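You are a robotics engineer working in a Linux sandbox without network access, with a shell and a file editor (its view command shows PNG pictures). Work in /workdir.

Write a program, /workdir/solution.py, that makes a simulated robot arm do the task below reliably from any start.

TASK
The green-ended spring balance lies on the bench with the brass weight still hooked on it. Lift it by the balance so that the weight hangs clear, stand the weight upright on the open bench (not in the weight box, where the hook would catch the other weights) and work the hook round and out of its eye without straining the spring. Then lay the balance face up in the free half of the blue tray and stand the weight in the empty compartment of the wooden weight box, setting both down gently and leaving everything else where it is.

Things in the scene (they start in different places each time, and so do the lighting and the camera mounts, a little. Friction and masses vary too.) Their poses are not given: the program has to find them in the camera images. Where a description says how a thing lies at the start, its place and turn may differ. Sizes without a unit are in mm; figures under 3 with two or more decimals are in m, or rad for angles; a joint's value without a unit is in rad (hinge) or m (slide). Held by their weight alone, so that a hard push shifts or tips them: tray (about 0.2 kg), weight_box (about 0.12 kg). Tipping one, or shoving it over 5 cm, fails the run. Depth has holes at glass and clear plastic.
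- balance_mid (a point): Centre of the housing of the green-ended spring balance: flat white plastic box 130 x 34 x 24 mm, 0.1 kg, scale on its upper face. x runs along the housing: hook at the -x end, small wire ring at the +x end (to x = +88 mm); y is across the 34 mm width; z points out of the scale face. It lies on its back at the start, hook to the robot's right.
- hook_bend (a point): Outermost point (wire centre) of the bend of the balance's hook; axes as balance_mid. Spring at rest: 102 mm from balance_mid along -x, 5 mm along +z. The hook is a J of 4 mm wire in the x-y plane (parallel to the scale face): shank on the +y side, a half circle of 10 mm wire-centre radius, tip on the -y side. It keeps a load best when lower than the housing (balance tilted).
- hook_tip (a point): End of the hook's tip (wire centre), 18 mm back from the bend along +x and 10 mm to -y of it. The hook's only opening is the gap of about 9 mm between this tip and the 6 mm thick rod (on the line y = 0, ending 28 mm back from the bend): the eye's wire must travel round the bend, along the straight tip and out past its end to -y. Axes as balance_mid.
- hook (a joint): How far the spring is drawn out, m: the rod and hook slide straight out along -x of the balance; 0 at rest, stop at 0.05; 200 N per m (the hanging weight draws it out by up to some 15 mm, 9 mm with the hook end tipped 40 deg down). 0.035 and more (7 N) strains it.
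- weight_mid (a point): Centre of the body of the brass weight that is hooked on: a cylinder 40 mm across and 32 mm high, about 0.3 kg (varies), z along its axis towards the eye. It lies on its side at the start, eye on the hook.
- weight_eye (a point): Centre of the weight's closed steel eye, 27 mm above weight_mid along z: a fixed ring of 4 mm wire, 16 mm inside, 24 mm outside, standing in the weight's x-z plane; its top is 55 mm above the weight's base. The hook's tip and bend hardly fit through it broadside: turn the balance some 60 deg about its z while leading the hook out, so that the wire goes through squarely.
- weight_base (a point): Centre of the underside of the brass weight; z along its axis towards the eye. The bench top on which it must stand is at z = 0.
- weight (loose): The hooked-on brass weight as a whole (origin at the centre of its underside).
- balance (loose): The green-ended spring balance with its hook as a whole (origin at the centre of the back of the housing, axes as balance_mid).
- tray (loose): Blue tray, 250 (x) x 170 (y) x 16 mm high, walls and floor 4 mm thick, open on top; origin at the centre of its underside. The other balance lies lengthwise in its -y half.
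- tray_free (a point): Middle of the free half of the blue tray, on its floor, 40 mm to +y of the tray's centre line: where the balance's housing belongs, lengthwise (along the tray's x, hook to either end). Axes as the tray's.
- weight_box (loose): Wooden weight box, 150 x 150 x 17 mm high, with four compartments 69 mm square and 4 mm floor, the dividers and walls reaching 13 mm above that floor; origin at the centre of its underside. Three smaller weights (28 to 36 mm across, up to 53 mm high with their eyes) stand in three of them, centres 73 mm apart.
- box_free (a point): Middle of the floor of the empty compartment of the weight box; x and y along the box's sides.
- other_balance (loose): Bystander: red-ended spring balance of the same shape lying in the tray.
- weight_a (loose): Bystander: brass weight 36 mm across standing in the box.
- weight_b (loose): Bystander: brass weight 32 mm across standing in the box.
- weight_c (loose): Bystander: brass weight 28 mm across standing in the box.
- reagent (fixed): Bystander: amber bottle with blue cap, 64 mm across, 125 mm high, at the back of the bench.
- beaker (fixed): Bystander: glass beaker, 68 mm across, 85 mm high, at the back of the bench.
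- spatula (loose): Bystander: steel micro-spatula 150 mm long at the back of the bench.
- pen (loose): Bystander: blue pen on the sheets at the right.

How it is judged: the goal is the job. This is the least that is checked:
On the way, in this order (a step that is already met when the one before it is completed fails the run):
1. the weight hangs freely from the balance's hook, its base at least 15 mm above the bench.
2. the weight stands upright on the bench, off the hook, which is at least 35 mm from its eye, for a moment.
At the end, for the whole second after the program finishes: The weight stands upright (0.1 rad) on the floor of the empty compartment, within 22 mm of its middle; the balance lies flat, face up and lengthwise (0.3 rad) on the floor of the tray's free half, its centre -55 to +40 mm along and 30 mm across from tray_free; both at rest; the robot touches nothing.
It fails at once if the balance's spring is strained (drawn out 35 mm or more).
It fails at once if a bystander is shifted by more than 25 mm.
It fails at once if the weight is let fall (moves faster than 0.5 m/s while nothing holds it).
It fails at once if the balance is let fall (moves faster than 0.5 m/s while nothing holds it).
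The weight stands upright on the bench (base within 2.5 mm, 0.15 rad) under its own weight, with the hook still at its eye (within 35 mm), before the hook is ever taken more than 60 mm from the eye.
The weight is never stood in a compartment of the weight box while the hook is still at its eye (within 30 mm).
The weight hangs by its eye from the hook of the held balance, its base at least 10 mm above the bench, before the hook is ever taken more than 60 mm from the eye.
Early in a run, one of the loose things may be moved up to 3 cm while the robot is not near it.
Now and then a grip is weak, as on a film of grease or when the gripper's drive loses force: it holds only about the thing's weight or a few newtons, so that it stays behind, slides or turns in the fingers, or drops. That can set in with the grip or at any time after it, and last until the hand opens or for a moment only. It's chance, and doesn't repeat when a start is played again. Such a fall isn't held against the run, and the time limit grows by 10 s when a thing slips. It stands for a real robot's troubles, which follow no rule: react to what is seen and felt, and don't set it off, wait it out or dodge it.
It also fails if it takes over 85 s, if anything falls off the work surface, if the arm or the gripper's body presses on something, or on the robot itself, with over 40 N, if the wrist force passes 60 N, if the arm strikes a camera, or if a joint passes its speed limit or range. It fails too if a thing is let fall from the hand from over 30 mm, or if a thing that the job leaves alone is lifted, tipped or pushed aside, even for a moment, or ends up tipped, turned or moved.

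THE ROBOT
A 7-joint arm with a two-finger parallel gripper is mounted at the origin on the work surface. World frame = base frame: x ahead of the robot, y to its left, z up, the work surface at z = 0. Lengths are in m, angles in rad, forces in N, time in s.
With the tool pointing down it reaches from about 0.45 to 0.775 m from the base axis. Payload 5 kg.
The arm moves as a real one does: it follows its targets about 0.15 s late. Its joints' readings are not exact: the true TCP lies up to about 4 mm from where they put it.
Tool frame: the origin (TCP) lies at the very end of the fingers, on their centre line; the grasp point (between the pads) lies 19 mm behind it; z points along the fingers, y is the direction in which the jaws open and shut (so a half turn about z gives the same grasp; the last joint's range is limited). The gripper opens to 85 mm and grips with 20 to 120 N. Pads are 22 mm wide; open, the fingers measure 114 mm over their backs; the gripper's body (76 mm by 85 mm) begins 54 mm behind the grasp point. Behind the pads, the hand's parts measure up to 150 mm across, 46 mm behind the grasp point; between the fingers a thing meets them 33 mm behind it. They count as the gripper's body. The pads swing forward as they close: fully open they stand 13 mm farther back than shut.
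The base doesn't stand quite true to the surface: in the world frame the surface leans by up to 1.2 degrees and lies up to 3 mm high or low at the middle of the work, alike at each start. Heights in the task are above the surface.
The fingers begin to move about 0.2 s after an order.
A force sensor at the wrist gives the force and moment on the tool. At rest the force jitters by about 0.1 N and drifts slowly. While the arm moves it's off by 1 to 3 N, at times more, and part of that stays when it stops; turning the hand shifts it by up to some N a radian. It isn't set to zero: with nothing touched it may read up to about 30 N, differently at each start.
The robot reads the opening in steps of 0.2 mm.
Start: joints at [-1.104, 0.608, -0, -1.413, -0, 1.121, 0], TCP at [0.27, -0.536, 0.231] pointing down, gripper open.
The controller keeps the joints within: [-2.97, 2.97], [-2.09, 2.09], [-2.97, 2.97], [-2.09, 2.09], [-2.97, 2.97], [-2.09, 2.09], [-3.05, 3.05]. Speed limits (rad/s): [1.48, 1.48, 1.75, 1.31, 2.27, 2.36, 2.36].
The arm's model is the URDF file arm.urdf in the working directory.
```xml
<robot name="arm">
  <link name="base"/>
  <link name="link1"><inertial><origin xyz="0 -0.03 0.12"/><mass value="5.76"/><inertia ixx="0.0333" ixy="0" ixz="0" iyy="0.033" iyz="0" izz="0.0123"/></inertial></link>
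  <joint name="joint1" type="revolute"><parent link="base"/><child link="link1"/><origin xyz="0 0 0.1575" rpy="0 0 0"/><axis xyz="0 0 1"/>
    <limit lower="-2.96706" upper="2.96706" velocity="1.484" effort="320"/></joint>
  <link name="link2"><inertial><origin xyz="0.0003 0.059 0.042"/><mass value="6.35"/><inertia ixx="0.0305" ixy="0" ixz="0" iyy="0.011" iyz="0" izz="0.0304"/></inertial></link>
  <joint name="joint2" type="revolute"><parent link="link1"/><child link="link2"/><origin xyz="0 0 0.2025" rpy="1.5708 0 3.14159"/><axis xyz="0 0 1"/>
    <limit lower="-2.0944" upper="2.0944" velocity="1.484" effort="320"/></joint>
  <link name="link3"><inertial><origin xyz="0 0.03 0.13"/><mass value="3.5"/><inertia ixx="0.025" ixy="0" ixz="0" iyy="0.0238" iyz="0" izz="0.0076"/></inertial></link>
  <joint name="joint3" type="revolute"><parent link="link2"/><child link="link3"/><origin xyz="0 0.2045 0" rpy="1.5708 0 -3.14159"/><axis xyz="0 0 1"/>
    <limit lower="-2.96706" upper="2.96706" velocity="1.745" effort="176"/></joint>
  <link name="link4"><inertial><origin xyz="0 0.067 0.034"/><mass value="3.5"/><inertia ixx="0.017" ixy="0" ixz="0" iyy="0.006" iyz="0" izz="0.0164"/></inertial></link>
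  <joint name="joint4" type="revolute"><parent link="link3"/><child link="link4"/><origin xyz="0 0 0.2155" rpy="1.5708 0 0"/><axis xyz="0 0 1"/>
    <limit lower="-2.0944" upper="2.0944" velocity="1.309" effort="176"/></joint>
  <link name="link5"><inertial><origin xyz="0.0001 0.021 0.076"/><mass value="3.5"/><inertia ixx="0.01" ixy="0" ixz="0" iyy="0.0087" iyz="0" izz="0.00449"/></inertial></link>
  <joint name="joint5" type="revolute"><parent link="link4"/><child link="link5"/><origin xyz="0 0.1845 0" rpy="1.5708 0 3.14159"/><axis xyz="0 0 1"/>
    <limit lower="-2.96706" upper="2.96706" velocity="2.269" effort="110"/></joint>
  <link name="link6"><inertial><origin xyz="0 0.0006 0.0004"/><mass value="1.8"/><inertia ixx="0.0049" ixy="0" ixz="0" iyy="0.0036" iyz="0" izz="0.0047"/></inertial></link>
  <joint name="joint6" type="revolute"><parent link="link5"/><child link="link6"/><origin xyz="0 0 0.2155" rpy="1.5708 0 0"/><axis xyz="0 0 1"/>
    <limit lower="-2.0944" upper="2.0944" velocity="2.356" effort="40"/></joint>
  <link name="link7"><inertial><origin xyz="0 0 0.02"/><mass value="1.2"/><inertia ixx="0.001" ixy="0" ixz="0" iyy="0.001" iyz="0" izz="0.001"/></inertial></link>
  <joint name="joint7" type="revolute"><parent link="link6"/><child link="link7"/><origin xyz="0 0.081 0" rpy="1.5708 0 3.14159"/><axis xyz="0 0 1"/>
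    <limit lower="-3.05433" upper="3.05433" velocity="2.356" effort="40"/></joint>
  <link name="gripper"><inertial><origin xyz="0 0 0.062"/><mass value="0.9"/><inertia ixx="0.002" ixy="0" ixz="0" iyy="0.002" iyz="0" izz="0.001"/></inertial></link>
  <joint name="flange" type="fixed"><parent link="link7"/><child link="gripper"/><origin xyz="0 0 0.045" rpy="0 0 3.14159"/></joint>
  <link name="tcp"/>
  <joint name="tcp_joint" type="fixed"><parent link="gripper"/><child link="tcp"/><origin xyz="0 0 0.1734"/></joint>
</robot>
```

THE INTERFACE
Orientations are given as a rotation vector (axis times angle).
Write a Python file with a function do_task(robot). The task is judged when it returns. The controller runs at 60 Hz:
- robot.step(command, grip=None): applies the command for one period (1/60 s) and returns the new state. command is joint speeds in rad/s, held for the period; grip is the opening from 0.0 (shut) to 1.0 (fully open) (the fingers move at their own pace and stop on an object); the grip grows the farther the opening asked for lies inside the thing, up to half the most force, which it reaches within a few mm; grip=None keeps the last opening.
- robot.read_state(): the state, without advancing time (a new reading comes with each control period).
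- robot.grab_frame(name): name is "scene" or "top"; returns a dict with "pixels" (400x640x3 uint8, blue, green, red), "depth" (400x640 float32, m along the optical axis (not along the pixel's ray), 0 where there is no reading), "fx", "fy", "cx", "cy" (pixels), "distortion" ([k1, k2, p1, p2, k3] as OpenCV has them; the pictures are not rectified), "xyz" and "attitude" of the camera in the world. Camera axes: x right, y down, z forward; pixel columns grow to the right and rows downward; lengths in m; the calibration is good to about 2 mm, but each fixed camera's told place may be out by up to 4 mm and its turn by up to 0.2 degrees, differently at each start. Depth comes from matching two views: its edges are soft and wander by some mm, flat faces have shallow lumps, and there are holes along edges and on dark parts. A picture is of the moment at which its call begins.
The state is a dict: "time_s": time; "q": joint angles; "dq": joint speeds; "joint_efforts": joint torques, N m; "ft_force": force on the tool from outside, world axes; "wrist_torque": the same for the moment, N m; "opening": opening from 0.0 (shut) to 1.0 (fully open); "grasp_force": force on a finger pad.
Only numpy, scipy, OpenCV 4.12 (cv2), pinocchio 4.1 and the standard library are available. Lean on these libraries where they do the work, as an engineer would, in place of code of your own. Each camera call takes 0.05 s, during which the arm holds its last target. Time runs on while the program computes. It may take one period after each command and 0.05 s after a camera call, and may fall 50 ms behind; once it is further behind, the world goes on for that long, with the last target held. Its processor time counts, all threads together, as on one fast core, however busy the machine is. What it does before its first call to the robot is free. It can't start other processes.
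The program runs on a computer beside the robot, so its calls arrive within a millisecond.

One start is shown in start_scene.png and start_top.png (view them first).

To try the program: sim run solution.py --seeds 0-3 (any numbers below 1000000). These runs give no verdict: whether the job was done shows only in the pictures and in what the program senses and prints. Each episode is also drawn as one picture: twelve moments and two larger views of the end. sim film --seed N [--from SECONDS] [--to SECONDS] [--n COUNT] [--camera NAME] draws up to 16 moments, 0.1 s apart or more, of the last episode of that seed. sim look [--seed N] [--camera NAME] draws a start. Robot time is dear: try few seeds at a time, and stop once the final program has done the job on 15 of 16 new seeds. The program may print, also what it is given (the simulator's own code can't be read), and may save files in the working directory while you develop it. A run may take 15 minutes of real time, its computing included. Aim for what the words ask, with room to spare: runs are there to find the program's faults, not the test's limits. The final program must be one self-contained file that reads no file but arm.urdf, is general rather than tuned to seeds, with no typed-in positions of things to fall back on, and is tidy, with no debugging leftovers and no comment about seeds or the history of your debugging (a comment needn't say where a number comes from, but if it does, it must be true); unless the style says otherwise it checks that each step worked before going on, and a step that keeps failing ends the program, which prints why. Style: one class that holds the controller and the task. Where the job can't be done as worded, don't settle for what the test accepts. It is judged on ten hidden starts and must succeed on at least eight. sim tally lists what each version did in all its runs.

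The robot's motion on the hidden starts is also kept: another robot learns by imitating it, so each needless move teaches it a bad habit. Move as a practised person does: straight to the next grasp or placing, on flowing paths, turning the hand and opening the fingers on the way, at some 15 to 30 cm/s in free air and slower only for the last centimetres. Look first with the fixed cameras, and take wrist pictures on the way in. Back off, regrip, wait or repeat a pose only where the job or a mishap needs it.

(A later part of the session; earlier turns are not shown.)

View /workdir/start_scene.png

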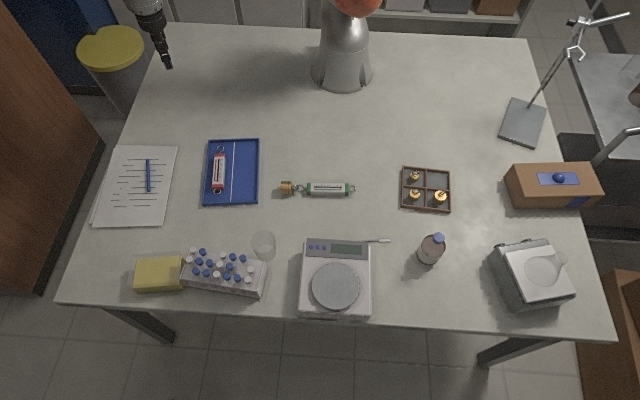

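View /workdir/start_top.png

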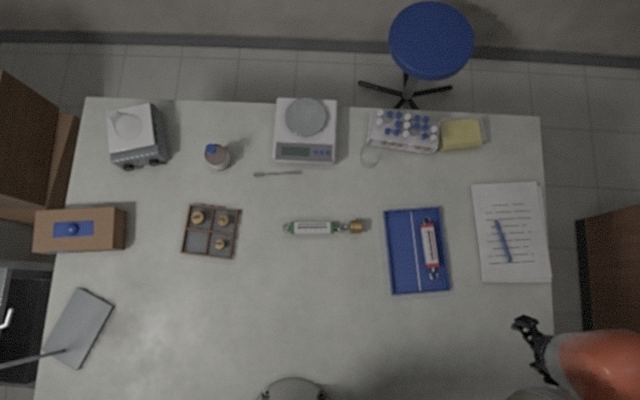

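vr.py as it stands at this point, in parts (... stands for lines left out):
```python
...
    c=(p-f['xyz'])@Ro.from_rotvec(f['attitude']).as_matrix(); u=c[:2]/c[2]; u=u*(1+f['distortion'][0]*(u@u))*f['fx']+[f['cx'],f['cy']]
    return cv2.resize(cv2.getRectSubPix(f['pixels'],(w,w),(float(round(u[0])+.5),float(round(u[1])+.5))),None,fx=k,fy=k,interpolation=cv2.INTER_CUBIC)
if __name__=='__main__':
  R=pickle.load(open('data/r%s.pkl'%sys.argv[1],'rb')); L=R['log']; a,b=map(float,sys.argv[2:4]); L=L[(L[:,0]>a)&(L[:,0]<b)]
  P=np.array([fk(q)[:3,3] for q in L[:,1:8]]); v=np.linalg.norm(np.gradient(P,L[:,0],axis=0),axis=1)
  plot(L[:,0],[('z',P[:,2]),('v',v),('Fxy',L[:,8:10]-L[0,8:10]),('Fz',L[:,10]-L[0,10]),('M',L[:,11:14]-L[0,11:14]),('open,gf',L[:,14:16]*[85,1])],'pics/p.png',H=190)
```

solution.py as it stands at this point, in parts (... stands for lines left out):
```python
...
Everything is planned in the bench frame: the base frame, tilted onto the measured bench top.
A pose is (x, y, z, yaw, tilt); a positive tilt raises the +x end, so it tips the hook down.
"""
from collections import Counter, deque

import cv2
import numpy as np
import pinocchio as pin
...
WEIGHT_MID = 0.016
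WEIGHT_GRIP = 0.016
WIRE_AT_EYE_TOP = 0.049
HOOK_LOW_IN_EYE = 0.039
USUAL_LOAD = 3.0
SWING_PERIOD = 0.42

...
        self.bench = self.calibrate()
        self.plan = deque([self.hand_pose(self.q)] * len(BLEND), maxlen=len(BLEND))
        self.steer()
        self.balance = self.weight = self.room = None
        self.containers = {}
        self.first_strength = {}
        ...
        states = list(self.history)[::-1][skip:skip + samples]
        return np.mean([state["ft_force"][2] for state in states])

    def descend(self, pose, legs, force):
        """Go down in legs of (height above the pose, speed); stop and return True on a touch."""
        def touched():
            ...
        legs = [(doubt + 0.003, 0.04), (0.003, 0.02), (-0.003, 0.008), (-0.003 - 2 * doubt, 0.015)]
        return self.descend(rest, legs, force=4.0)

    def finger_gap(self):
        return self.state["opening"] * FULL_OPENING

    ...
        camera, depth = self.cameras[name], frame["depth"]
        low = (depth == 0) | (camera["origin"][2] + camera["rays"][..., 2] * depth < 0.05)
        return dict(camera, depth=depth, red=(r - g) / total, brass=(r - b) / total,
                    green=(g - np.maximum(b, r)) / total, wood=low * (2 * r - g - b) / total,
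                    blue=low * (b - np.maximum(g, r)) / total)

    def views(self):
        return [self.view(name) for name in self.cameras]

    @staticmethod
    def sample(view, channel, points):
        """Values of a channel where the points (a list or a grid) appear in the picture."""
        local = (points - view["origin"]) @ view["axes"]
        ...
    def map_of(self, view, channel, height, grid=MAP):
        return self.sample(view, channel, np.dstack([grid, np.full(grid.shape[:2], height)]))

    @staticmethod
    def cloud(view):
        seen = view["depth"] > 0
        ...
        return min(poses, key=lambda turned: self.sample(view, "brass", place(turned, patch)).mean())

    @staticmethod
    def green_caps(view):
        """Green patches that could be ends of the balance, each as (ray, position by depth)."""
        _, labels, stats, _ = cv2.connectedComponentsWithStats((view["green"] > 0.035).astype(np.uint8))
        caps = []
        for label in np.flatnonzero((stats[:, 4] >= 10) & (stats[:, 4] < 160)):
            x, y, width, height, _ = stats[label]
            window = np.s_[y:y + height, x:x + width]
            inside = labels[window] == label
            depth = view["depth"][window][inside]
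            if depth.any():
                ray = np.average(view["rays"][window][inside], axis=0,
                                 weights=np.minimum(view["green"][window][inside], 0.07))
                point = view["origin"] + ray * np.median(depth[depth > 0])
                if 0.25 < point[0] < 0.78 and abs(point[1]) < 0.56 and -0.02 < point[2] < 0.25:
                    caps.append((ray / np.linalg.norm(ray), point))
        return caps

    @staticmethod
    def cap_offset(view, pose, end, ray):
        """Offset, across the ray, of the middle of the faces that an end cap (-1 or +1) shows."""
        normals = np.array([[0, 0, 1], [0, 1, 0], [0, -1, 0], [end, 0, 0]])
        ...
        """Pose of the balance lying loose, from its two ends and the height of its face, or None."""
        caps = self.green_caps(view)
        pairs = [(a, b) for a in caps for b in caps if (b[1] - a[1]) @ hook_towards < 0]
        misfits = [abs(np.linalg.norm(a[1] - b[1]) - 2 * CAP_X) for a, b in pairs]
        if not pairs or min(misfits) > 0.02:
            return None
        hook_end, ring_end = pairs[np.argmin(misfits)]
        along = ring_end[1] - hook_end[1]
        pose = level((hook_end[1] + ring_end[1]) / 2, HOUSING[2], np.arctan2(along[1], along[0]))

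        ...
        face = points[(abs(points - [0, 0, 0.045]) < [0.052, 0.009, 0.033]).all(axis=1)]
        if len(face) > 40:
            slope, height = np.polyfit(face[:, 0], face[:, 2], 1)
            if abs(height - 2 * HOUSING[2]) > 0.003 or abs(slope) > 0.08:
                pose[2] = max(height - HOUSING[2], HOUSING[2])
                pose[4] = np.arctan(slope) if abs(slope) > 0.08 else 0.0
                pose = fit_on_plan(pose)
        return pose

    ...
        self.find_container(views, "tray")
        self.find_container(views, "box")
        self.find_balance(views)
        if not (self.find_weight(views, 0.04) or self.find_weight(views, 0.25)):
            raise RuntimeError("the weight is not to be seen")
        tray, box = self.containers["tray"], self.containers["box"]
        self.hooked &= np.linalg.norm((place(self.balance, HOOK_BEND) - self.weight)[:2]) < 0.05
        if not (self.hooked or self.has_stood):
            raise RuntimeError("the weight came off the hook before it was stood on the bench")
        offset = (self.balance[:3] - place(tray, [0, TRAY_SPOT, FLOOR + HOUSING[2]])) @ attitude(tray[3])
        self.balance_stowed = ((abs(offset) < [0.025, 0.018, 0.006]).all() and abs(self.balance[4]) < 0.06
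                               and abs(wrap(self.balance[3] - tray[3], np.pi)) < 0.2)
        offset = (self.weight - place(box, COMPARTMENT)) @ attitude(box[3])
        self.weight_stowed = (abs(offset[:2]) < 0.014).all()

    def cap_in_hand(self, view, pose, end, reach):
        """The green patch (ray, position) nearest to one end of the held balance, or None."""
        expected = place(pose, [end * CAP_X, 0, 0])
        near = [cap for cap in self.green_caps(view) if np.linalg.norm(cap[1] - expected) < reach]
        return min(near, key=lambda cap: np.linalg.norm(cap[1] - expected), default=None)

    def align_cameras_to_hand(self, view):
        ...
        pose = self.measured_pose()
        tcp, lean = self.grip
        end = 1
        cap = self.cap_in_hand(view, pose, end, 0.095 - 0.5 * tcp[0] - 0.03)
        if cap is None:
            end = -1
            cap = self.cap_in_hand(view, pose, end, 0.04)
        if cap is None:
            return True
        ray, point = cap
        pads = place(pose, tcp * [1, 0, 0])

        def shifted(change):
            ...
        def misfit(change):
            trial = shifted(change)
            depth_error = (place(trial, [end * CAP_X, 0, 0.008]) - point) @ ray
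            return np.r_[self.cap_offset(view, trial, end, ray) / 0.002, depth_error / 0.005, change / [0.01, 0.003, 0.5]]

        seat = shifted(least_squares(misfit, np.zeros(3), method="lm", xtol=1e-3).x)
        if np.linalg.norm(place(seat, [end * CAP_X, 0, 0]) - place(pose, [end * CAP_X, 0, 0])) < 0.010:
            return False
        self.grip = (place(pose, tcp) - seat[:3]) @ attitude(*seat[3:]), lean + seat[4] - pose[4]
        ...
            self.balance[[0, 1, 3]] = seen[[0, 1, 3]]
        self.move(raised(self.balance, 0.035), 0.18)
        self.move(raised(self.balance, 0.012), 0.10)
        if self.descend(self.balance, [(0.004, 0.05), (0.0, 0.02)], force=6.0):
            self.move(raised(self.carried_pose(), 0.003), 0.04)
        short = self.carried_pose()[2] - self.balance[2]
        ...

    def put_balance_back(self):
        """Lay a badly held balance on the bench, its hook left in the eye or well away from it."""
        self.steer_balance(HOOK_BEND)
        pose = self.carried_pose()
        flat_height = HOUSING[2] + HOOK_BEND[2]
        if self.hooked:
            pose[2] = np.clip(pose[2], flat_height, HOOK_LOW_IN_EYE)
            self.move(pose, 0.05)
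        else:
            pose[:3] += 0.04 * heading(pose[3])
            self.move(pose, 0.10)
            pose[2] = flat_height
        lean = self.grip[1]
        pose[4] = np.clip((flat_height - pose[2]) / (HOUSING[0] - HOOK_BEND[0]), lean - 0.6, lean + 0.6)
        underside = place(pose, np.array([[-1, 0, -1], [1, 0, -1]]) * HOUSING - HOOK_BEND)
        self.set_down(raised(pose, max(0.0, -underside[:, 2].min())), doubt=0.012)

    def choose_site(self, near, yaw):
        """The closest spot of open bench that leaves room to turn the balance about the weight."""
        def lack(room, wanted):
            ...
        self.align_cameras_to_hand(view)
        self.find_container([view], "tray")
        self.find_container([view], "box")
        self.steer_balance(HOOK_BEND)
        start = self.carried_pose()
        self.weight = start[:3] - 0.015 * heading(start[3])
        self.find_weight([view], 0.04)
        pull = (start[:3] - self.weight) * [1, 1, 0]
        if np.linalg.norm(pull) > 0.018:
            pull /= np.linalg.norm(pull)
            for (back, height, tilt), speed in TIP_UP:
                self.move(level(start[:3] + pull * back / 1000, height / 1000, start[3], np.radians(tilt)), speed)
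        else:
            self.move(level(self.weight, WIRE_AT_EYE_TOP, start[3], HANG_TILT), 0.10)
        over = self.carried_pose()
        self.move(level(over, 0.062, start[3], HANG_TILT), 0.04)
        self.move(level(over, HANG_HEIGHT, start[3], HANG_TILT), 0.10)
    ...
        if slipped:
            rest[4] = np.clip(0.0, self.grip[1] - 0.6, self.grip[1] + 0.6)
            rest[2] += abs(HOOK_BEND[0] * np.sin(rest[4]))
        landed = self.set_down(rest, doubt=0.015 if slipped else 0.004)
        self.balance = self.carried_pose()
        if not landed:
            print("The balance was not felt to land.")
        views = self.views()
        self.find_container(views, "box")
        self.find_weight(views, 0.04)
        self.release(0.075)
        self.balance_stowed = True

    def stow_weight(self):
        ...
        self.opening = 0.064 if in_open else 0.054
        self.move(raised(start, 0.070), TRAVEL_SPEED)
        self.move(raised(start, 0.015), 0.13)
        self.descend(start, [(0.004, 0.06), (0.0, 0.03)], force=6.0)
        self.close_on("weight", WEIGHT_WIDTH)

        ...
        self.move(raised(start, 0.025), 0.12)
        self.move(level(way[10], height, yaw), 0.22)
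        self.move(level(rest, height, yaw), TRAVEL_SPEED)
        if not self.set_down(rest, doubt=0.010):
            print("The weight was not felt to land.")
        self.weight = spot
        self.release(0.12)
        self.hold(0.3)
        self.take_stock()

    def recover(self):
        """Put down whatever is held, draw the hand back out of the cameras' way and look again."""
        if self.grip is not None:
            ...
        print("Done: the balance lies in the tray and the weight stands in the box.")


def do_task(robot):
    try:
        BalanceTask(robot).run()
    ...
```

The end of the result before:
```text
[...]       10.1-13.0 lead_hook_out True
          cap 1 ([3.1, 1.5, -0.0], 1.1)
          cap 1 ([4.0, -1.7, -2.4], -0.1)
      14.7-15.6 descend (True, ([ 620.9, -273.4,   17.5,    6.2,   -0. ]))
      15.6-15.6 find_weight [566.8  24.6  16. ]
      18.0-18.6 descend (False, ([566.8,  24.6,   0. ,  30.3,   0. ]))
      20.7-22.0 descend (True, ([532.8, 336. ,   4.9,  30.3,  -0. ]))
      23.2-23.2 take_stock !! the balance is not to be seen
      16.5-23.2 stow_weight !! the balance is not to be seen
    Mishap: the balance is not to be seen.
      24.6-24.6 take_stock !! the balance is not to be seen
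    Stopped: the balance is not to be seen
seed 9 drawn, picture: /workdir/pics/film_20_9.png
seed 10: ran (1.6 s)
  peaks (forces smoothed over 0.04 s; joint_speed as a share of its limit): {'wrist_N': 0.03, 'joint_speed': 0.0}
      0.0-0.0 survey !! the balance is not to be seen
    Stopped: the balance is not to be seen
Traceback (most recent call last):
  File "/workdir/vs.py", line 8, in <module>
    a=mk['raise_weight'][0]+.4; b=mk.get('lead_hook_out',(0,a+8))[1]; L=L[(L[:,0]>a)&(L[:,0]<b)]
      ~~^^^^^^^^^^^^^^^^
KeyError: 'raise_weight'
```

```bash
cd /workdir; cat > t3.py <<'E'
import pickle,numpy as np,cv2
from vr import *
def green(f):
    c=f['pixels'].astype('f4'); m=np.median(c[130:270:4,160:480:4].reshape(-1,3),0); print(m); c/=m; b,g,r=cv2.split(c); x=(g-np.maximum(b,r))/(b+g+r+.15)
    return dict(f,pixels=np.dstack([(x>0.035)*255,(x*2500).clip(0,255),(x*2500).clip(0,255)]).astype('u1'))
R=pickle.load(open('data/r8.pkl','rb')); sh=[s for s in R['shots'] if s[0]=='scene']
r1=[crop(f,(fk(q)@[0,0,0,1])[:3],80,3) for n,t,q,f in sh[2:10]]+[crop(f,(fk(q)@[0,0,0,1])[:3],80,3) for n,t,q,f in sh[10:18]]
while len(r1)<16: r1.append(r1[0]*0)
r2=[]
R=pickle.load(open('data/r9.pkl','rb'))
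for f in R['end']: r2+=[crop(f,np.array([.62,-.27,0]),80,3),crop(green(f),np.array([.62,-.27,0]),80,3)]
R=pickle.load(open('data/r10.pkl','rb'))
for f in R['end']: r2+=[crop(f,np.array([.55,0,0]),240,1),crop(green(f),np.array([.55,0,0]),240,1)]
cv2.imwrite('pics/s.png',np.vstack([np.hstack(r1[:8]),np.hstack(r1[8:]),np.hstack(r2)]))
E
python3 t3.py; python3 vr.py 8 4.5 12
```

View /workdir/pics/s.png

View /workdir/pics/p.png

```text
[114. 120. 123.]
[147. 158. 167.]
[127. 131. 134.]
[153. 161. 167.]
```

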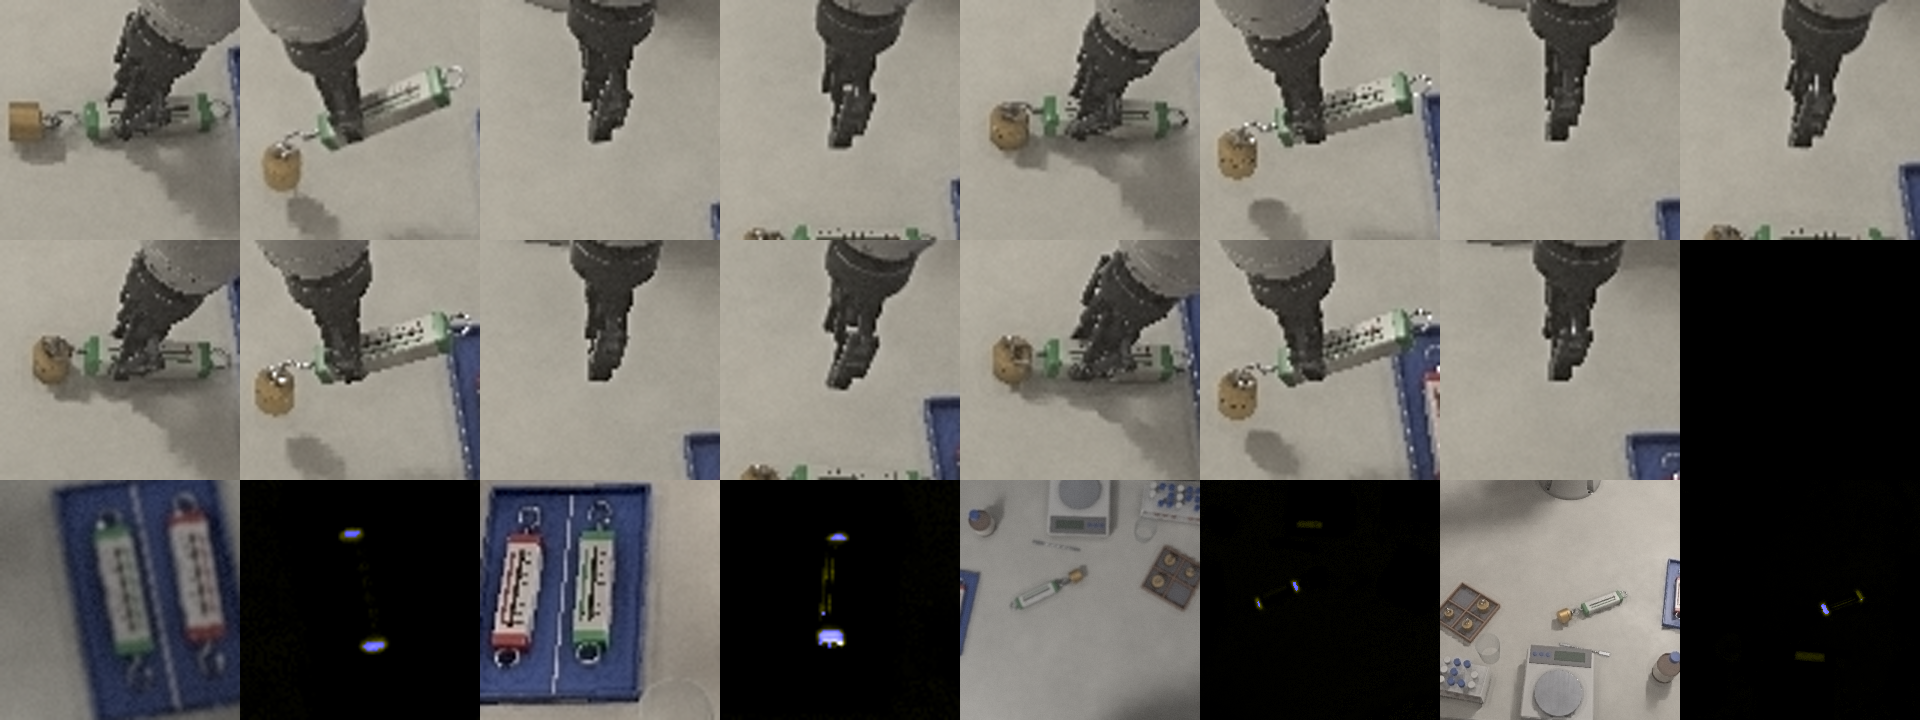

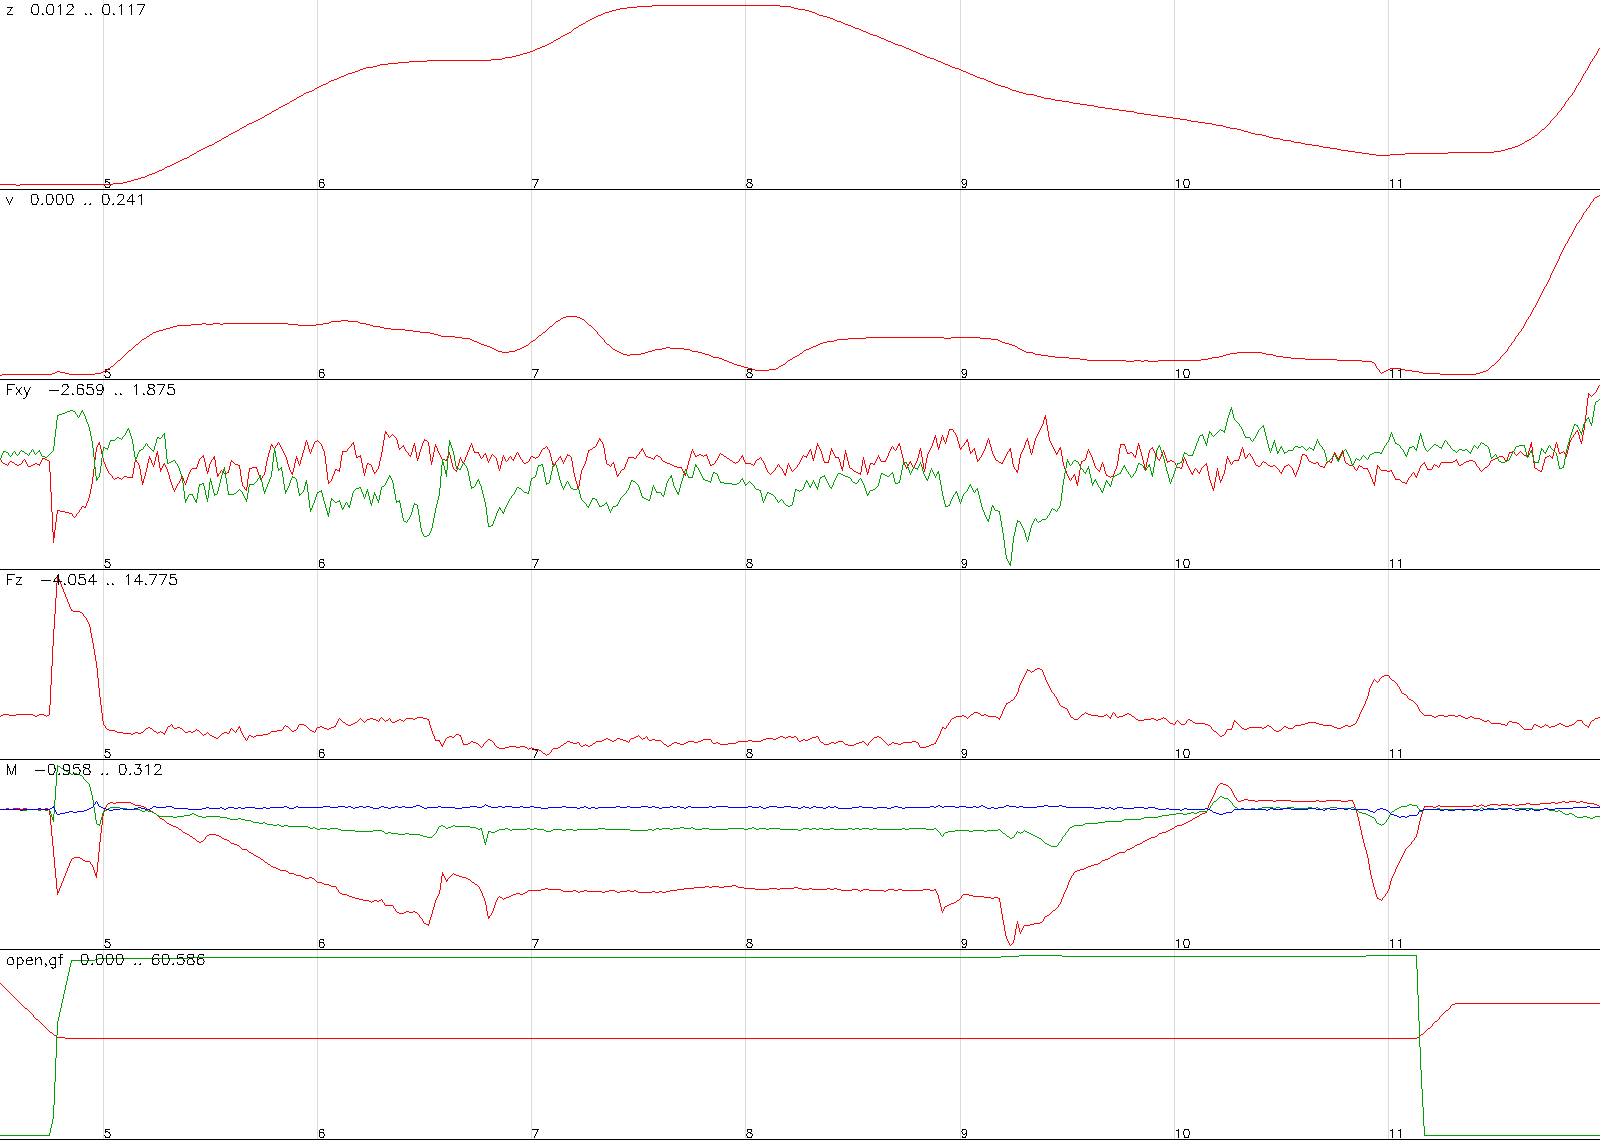

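```bash
cd /workdir; cat > t4.py <<'E'
import pickle,numpy as np,cv2
from vr import *
B={0:(.502,.153),1:(.605,-.031),2:(.652,.115),3:(.618,-.024),4:(.401,.133),5:(.518,.109),6:(.554,.071),7:(.551,-.071),8:(.515,.075),9:(.468,.113),10:(.53,.05)}
def green(f):
    c=f['pixels'].astype('f4'); m=np.median(c[130:270:4,160:480:4].reshape(-1,3),0); c/=m; b,g,r=cv2.split(c); x=(g-np.maximum(b,r))/(b+g+r+.15)
    x=cv2.GaussianBlur(x,(3,3),0)
    return dict(f,pixels=cv2.applyColorMap(((x+.01)/.08*255).clip(0,255).astype('u1'),cv2.COLORMAP_JET))
cols=[]
for k,p in B.items():
    R=pickle.load(open('data/r%d.pkl'%k,'rb')); sh=R['shots']; p=np.r_[p,.02]
    c=[crop(sh[1][3],p,58,3),crop(green(sh[0][3]),p,58,3),crop(green(sh[1][3]),p,58,3)]
    sc=[s for s in sh if s[0]=='scene']
    for i in (4,6): c.append(crop(green(sc[i][3]),(fk(sc[i][2])@[.03,0,0,1])[:3],58,3) if len(sc)>i else c[0]*0)
    for f in R['end']: c.append(crop(green(f),place(R['cont']['tray']) if 0 else R['cont']['tray'][:3],58,3) if R['cont'] else c[0]*0)
    cols.append(np.vstack(c))
cv2.imwrite('pics/s.png',np.hstack(cols))
E
python3 t4.py
```

View /workdir/pics/s.png

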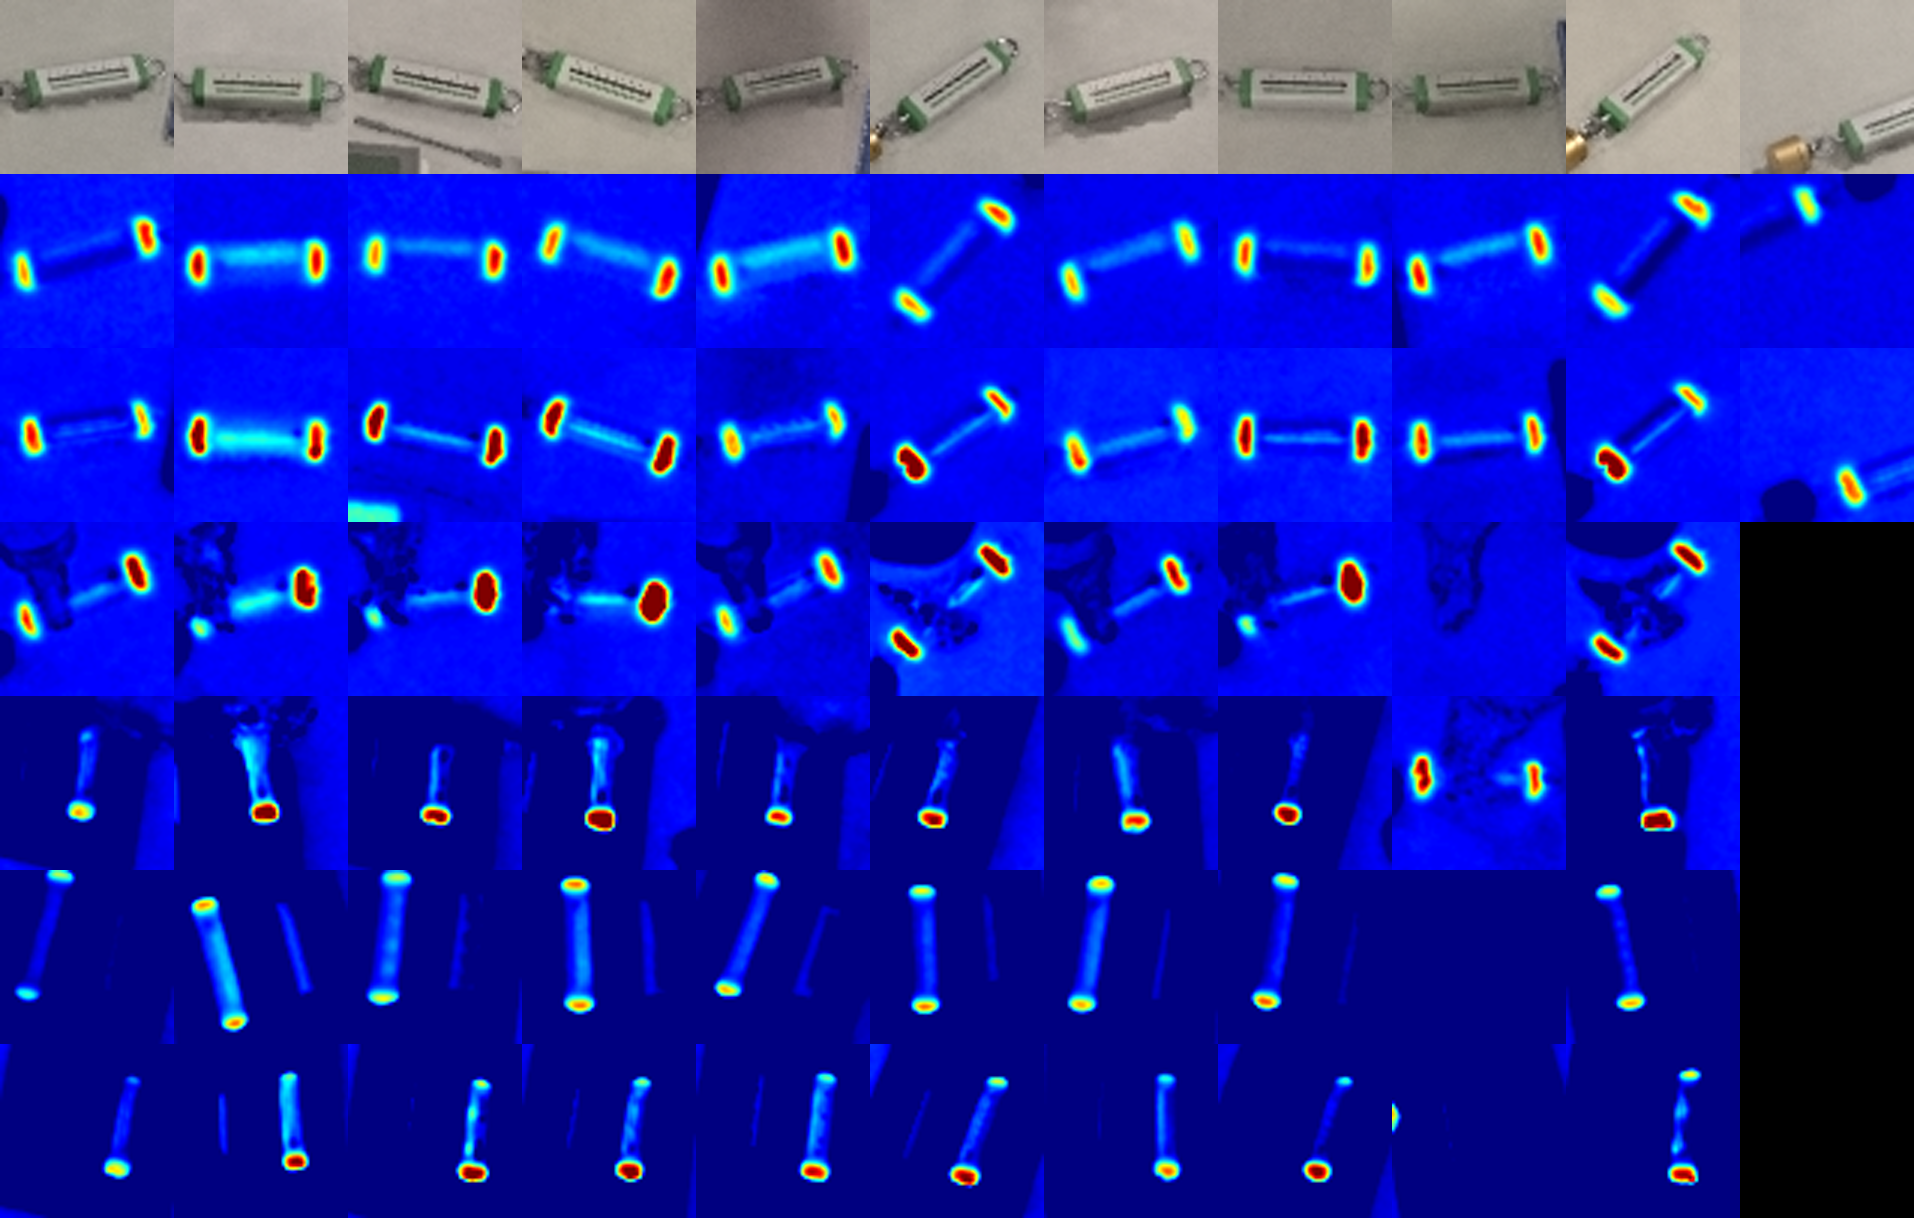

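```bash
cd /workdir; python3 - <<'E'
exec(open('ed.py').read())
rep('green=(g - np.maximum(b, r)) / total, wood','green=cv2.GaussianBlur((g - r - 0.3 * np.maximum(b - r, 0)) / total, (3, 3), 0),\n                    wood')
between('''    def green_caps(''','''    @staticmethod
    def cap_offset''','''    def green_caps(view):
        """Green patches that could be ends of the balance, each as (ray, position by depth, strength)."""
        green = view["green"]
        caps = []
        for row, col in np.argwhere((green > 0.016) & (green == cv2.dilate(green, np.ones((9, 9))))):
            window = np.s_[max(row - 10, 0):row + 11, max(col - 10, 0):col + 11]
            strength = green[row, col]
            weights = np.clip(green[window], 0, 0.06) - min(0.55 * strength, 0.035)
            _, labels = cv2.connectedComponents((weights > 0).astype(np.uint8))
            inside = labels == labels[min(row, 10), min(col, 10)]
            depth = view["depth"][window][inside]
            if depth.any():
                ray = np.average(view["rays"][window][inside], axis=0, weights=weights[inside])
                point = view["origin"] + ray * np.median(depth[depth > 0])
                if 0.25 < point[0] < 0.75 and abs(point[1]) < 0.56 and -0.02 < point[2] < 0.25:
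                    caps.append((ray / np.linalg.norm(ray), point, strength))
        return caps

''')
between('''        misfits = [abs(np''','''        along = ring_end''','''        scores = [min(a[2], b[2]) * np.exp(-((np.linalg.norm(a[1] - b[1]) - 2 * CAP_X) / 0.016) ** 2) for a, b in pairs]
        if max(scores, default=0) < 0.01:
            return None
        hook_end, ring_end = pairs[np.argmax(scores)]
''')
rep('''            if abs(height - 2 * HOUSING[2]) > 0.003 or abs(slope) > 0.08:
                pose[2] = max(height - HOUSING[2], HOUSING[2])
                pose[4] = np.arctan(slope) if abs(slope) > 0.08 else 0.0
''','''            if height > 2 * HOUSING[2] + 0.003:
                pose[2], pose[4] = height - HOUSING[2], np.arctan(slope)
''')
rep('''"""The green patch (ray, position) nearest to one end of the held balance, or None."""''','''"""The strongest green patch within reach of one end of the held balance, or None."""''')
rep('''        return min(near, key=lambda cap: np.linalg.norm(cap[1] - expected), default=None)''','''        return max(near, key=lambda cap: cap[2], default=None)''')
rep('0.095 - 0.5 * tcp[0] - 0.03','0.08')
rep('ray, point = cap\n','ray, point, _ = cap\n')
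rep('depth_error / 0.005','depth_error / 0.007')
rep('[end * CAP_X, 0, 0])) < 0.010','[end * CAP_X, 0, 0])) < 0.012')
between('''    def descend(''','''    def finger_gap''','''    def descend(self, legs, force):
        """Follow legs of (pose, speed) downwards; stop and return True on a touch."""
        def touched():
            return self.lift_force(1) - self.lift_force(12, skip=8) > force

        if any(self.move(pose, speed, touched) for pose, speed in legs) or self.hold(0.35, touched):
            self.halt()
            return True
        return False

    def set_down(self, name, rest, doubt):
        """Lower the load until it touches, which may be up to `doubt` from its pose of rest."""
        self.move(raised(rest, doubt + 0.010), 0.11)
        legs = [(doubt + 0.003, 0.04), (0.003, 0.02), (-0.003, 0.008), (-0.003 - doubt, 0.015)]
        if not self.descend([(raised(rest, height), speed) for height, speed in legs], force=4.0):
            print(f"The {name} met no firm support; it may be sliding in the fingers.")

''')
rep('self.descend(self.balance, [(0.004, 0.05), (0.0, 0.02)], force=6.0)','self.descend([(raised(self.balance, 0.004), 0.05), (self.balance, 0.02)], force=6.0)')
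rep('self.descend(start, [(0.004, 0.06), (0.0, 0.03)], force=6.0)','self.descend([(raised(start, 0.004), 0.06), (start, 0.03)], force=6.0)')
between('''        self.steer_balance(HOOK_BEND)
        pose = self.carried_pose()
        flat_height''','''    def choose_site''','''        self.steer_balance(HOOK_BEND)
        pose = self.carried_pose()
        flat_height = HOUSING[2] + HOOK_BEND[2]
        spot = pose[:3] if self.hooked else pose[:3] + 0.04 * heading(pose[3])
        height = np.clip(pose[2], flat_height + 0.003, EYE_HEIGHT if self.hooked else flat_height + 0.003)
        resting = (flat_height - height) / (HOUSING[0] - HOOK_BEND[0])
        tilts = np.array([max(pose[4], resting + 0.12), resting + 0.12, resting - 0.15])
        tilts = np.clip(tilts, self.grip[1] - 0.85, self.grip[1] + 0.85)
        self.move(level(spot, max(pose[2], height), pose[3], tilts[0]), 0.12)
        self.descend([(level(spot, height, pose[3], tilt), speed) for tilt, speed in zip(tilts, (0.04, 0.09, 0.02))],
                     force=6.0)

''')
rep('HOOK_LOW_IN_EYE = 0.039\n','EYE_HEIGHT = 0.043\n')
rep('''        landed = self.set_down(rest, doubt=0.015 if slipped else 0.004)
        self.balance = self.carried_pose()
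        if not landed:
            print("The balance was not felt to land.")
''','''        self.set_down("balance", rest, doubt=0.018 if slipped else 0.007)
        self.balance = self.carried_pose()
''')
rep('''        if not self.set_down(rest, doubt=0.010):
            print("The weight was not felt to land.")
''','''        self.set_down("weight", rest, doubt=0.010)
''')
rep('''        self.find_weight(views, 0.04)
        self.release(0.075)
        self.balance_stowed = True
''','''        weight_seen = self.find_weight(views, 0.04)
        self.eye_bearing = self.weight_lie(views)
        self.release(0.075)
        self.balance_stowed = True
        if not weight_seen:
            self.look_again()

    def right_weight(self):
        """Stand a toppled weight up, sharing the quarter turn between the two sides of the vertical."""
        azimuth = np.arctan2(self.weight[1], self.weight[0])
        yaw = azimuth + wrap(self.eye_bearing - azimuth, np.pi)
        side = -np.sign(np.cos(self.eye_bearing - yaw))
        lean = side * np.radians(55)
        self.steer(-0.004 * attitude(0.0, -lean)[:, 2], lean)
        lying = level(self.weight, WEIGHT_WIDTH / 2, yaw, side * np.pi / 2)
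        self.opening = 0.070
        self.move(raised(lying, 0.07), TRAVEL_SPEED)
        self.move(raised(lying, 0.015), 0.13)
        self.descend([(raised(lying, 0.004), 0.05), (lying, 0.02)], force=6.0)
        self.close_on("weight", WEIGHT_WIDTH)
        # The hand ends up leaning sideways, where the arm can follow it, and over the freer side.
        yaw = max(azimuth + np.array([-1, 1]) * np.pi / 2,
                  key=lambda turn: self.clearance(self.weight + side * 0.1 * heading(turn), "box") - 0.03 * abs(turn - yaw))
        standing = level(self.weight, WEIGHT_MID, yaw)
        self.move(raised(lying, 0.02), 0.10)
        self.move(raised(standing, 0.028), 0.2)
        self.set_down("weight", standing, doubt=0.010)
        self.release(0.08)
        self.look_again()
''')
rep('''        self.weight_stowed = (abs(offset[:2]) < 0.014).all()
''','''        self.weight_stowed = (abs(offset[:2]) < 0.014).all()
        self.eye_bearing = self.weight_lie(views)
''')
rep('self.balance = self.weight = self.room = None','self.balance = self.weight = self.eye_bearing = self.room = None')
between('''    def recover(''','''def do_task''','''    def look_again(self):
        """Draw the empty hand up and back, out of the cameras' way, and take stock."""
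        self.steer()
        hand = self.carried_pose()
        radius = np.hypot(*hand[:2])
        self.move(level(hand[:2] * max(radius - 0.08, INNER_REACH) / radius, 0.19, hand[3]), TRAVEL_SPEED)
        self.hold(0.35)
        self.take_stock()

    def recover(self):
        """After a mishap, put down whatever is still held and see how things lie."""
        if self.grip is not None:
            if self.held_width:
                with suppress(RuntimeError):
                    self.put_balance_back()
            self.steer_balance()
            self.balance = self.measured_pose()
            if self.hooked:
                self.weight = place(self.balance, HOOK_BEND)
        elif self.balance_stowed:
            self.weight = self.measured_pose()[:3]
        self.release(0.08)
        self.look_again()

    def next_job(self):
        if self.hooked:
            return self.free_weight
        if not self.balance_stowed:
            return self.stow_balance
        if not self.weight_stowed:
            return self.stow_weight if self.eye_bearing is None else self.right_weight
        return None

    def run(self):
        self.survey()
        tries = Counter()
        while job := self.next_job():
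            tries[job] += 1
            if tries[job] > ATTEMPTS:
                raise RuntimeError(f"{job.__name__} failed {ATTEMPTS} times")
            try:
                job()
            except RuntimeError as mishap:
                print(f"Mishap: {mishap}.")
                self.recover()
        print("Done: the balance lies in the tray and the weight stands in the box.")


''')
rep('from collections import Counter, deque\n','from collections import Counter, deque\nfrom contextlib import suppress\n')
rep('abs(self.balance[4]) < 0.06','abs(self.balance[4]) < 0.08')
save()
E
cat > t5.py <<'E'
import pickle,sys,numpy as np,time
from solution import *
np.set_printoptions(suppress=True,precision=1,linewidth=200)
S=np.array([1e3,1e3,1e3,57.3,57.3])
class R:
    def read_state(s): return dict(q=np.array([-1.104, 0.608, -0, -1.413, -0, 1.121, 0]))
    def grab_frame(s,n): return s.fr[n]
for k in sys.argv[1:]:
    D=pickle.load(open('data/r%s.pkl'%k,'rb')); sh=D['shots']; r=R(); r.fr={n:f for n,t,q,f in sh[:2]}; c=BalanceTask(r); 
    t=time.time(); c.green_caps(c.view('scene')); t=time.time()-t
    print(k,round(t,3),'start',*[c.see_balance(v,np.array([0,-1,0]),False)*S for v in c.views()]); c.survey()
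    print('    lie',c.weight_lie(c.views()) and np.degrees(c.weight_lie(c.views())).round(), (c.balance[3]*57.3).round())
    r.fr=dict(zip(('top','scene'),D['end'])); P=[c.see_balance(v,np.array([-1,-.3,0]),False) for v in c.views()]
    print('    end',*[p if p is None else p*S for p in P])
    tops=[i for i,s in enumerate(sh) if s[0]=='top' and s[1]>1]
    if tops and k!='8':
        r.fr={n:f for n,t,q,f in sh[tops[0]:tops[0]+2]}; print('    stand',c.find_weight(c.views(),.25),c.weight*1e3,c.weight_lie(c.views()))
E
python3 t5.py 0 1 2 3 4 5 6 7 8 9 10; python3 vr.py 3 3.8 11
```

View /workdir/pics/p.png

```text
0 0.005 start [506.7 153.6  12.  105.4   0. ] [496.1 152.9  12.  105.5   0. ]
    lie 106.0 105.0
    end [465.4 383.4  12.  -12.8   0. ] [465.2 382.1  15.  -12.9  -3. ]
    stand True [535.6  24.4  16. ] None
1 0.006 start [601.8 -28.   12.   90.    0. ] [608.5 -33.7  12.   88.8   0. ]
    lie 89.0 89.0
    end [ 417.8 -257.2   15.9   10.9    1.5] [ 413.7 -257.2   12.    10.     0. ]
    stand True [ 536.6 -108.8   16. ] -2.841592653589794
2 0.004 start [654.7 113.7  12.   81.5   0. ] [648.6 116.7  12.   81.8   0. ]
    lie 84.0 82.0
    end [471.5 387.9  15.1  -8.1  -0.4] [473.7 390.6  15.7 -10.1  -0.4]
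    stand True [532.3 -15.6  16. ] None
3 0.005 start [618.2 -24.4  12.   73.2   0. ] [616.9 -22.7  12.   73.5   0. ]
    lie 81.0 73.0
    end [ 455.3 -254.1   16.3    2.     0.1] [ 454.8 -253.3   16.4    0.8   -3.3]
    stand True [ 525.8 -128.4   16. ] None
4 0.005 start [399.8 132.7  12.  107.4   0. ] [402.2 133.2  12.  110.    0. ]
    lie 118.0 109.0
    end [548.8 328.1  12.  -10.4   0. ] [542.6 327.   12.  -11.2   0. ]
    stand True [493.3   8.   16. ] None
5 0.006 start [519.8 109.7  12.  131.6   0. ] [516.1 108.7  12.  133.8   0. ]
    lie 138.0 133.0
    end [ 572.1 -324.5   15.1   -7.6   -0.7] [ 574.2 -326.6   15.1   -5.4   -1. ]
    stand True [604.2   4.9  16. ] None
6 0.006 start [552.6  70.   12.  111.5   0. ] [556.8  72.2  12.  112.8   0. ]
    lie 112.0 112.0
    end [469.6 305.   16.3  -3.8  -0.3] [464.2 306.9  12.   -4.3   0. ]
    stand True [581.4 -56.8  16. ] None
7 0.006 start [551.9 -73.   12.   90.6   0. ] [551.  -70.1  12.   91.    0. ]
    lie 98.0 91.0
    end [ 462.8 -306.    12.    -6.     0. ] [ 459.9 -305.    15.9   -5.3    1.2]
    stand True [ 540.7 -184.5   16. ] None
8 0.006 start [514.4  73.9  12.   99.6   0. ] [514.8  75.1  12.  100.2   0. ]
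    lie 101.0 100.0
    end None [537.1 110.9  19.8  96.3  -2.9]
9 0.005 start [472.5 111.4  12.  136.8   0. ] [462.3 114.7  12.  138.9   0. ]
    lie 141.0 138.0
    end [ 618.6 -271.4   12.     6.1    0. ] [ 620.3 -273.6   15.8    6.8   -0.7]
    stand True [567.3  25.1  16. ] None
10 0.005 start [559.1 126.8  12.  117.8   0. ] [559.2 131.6  12.  117.8   0. ]
    lie 121.0 118.0
    end [559.2 129.2  12.  -62.2   0. ] [559.4 129.3  12.  -62.3   0. ]
```

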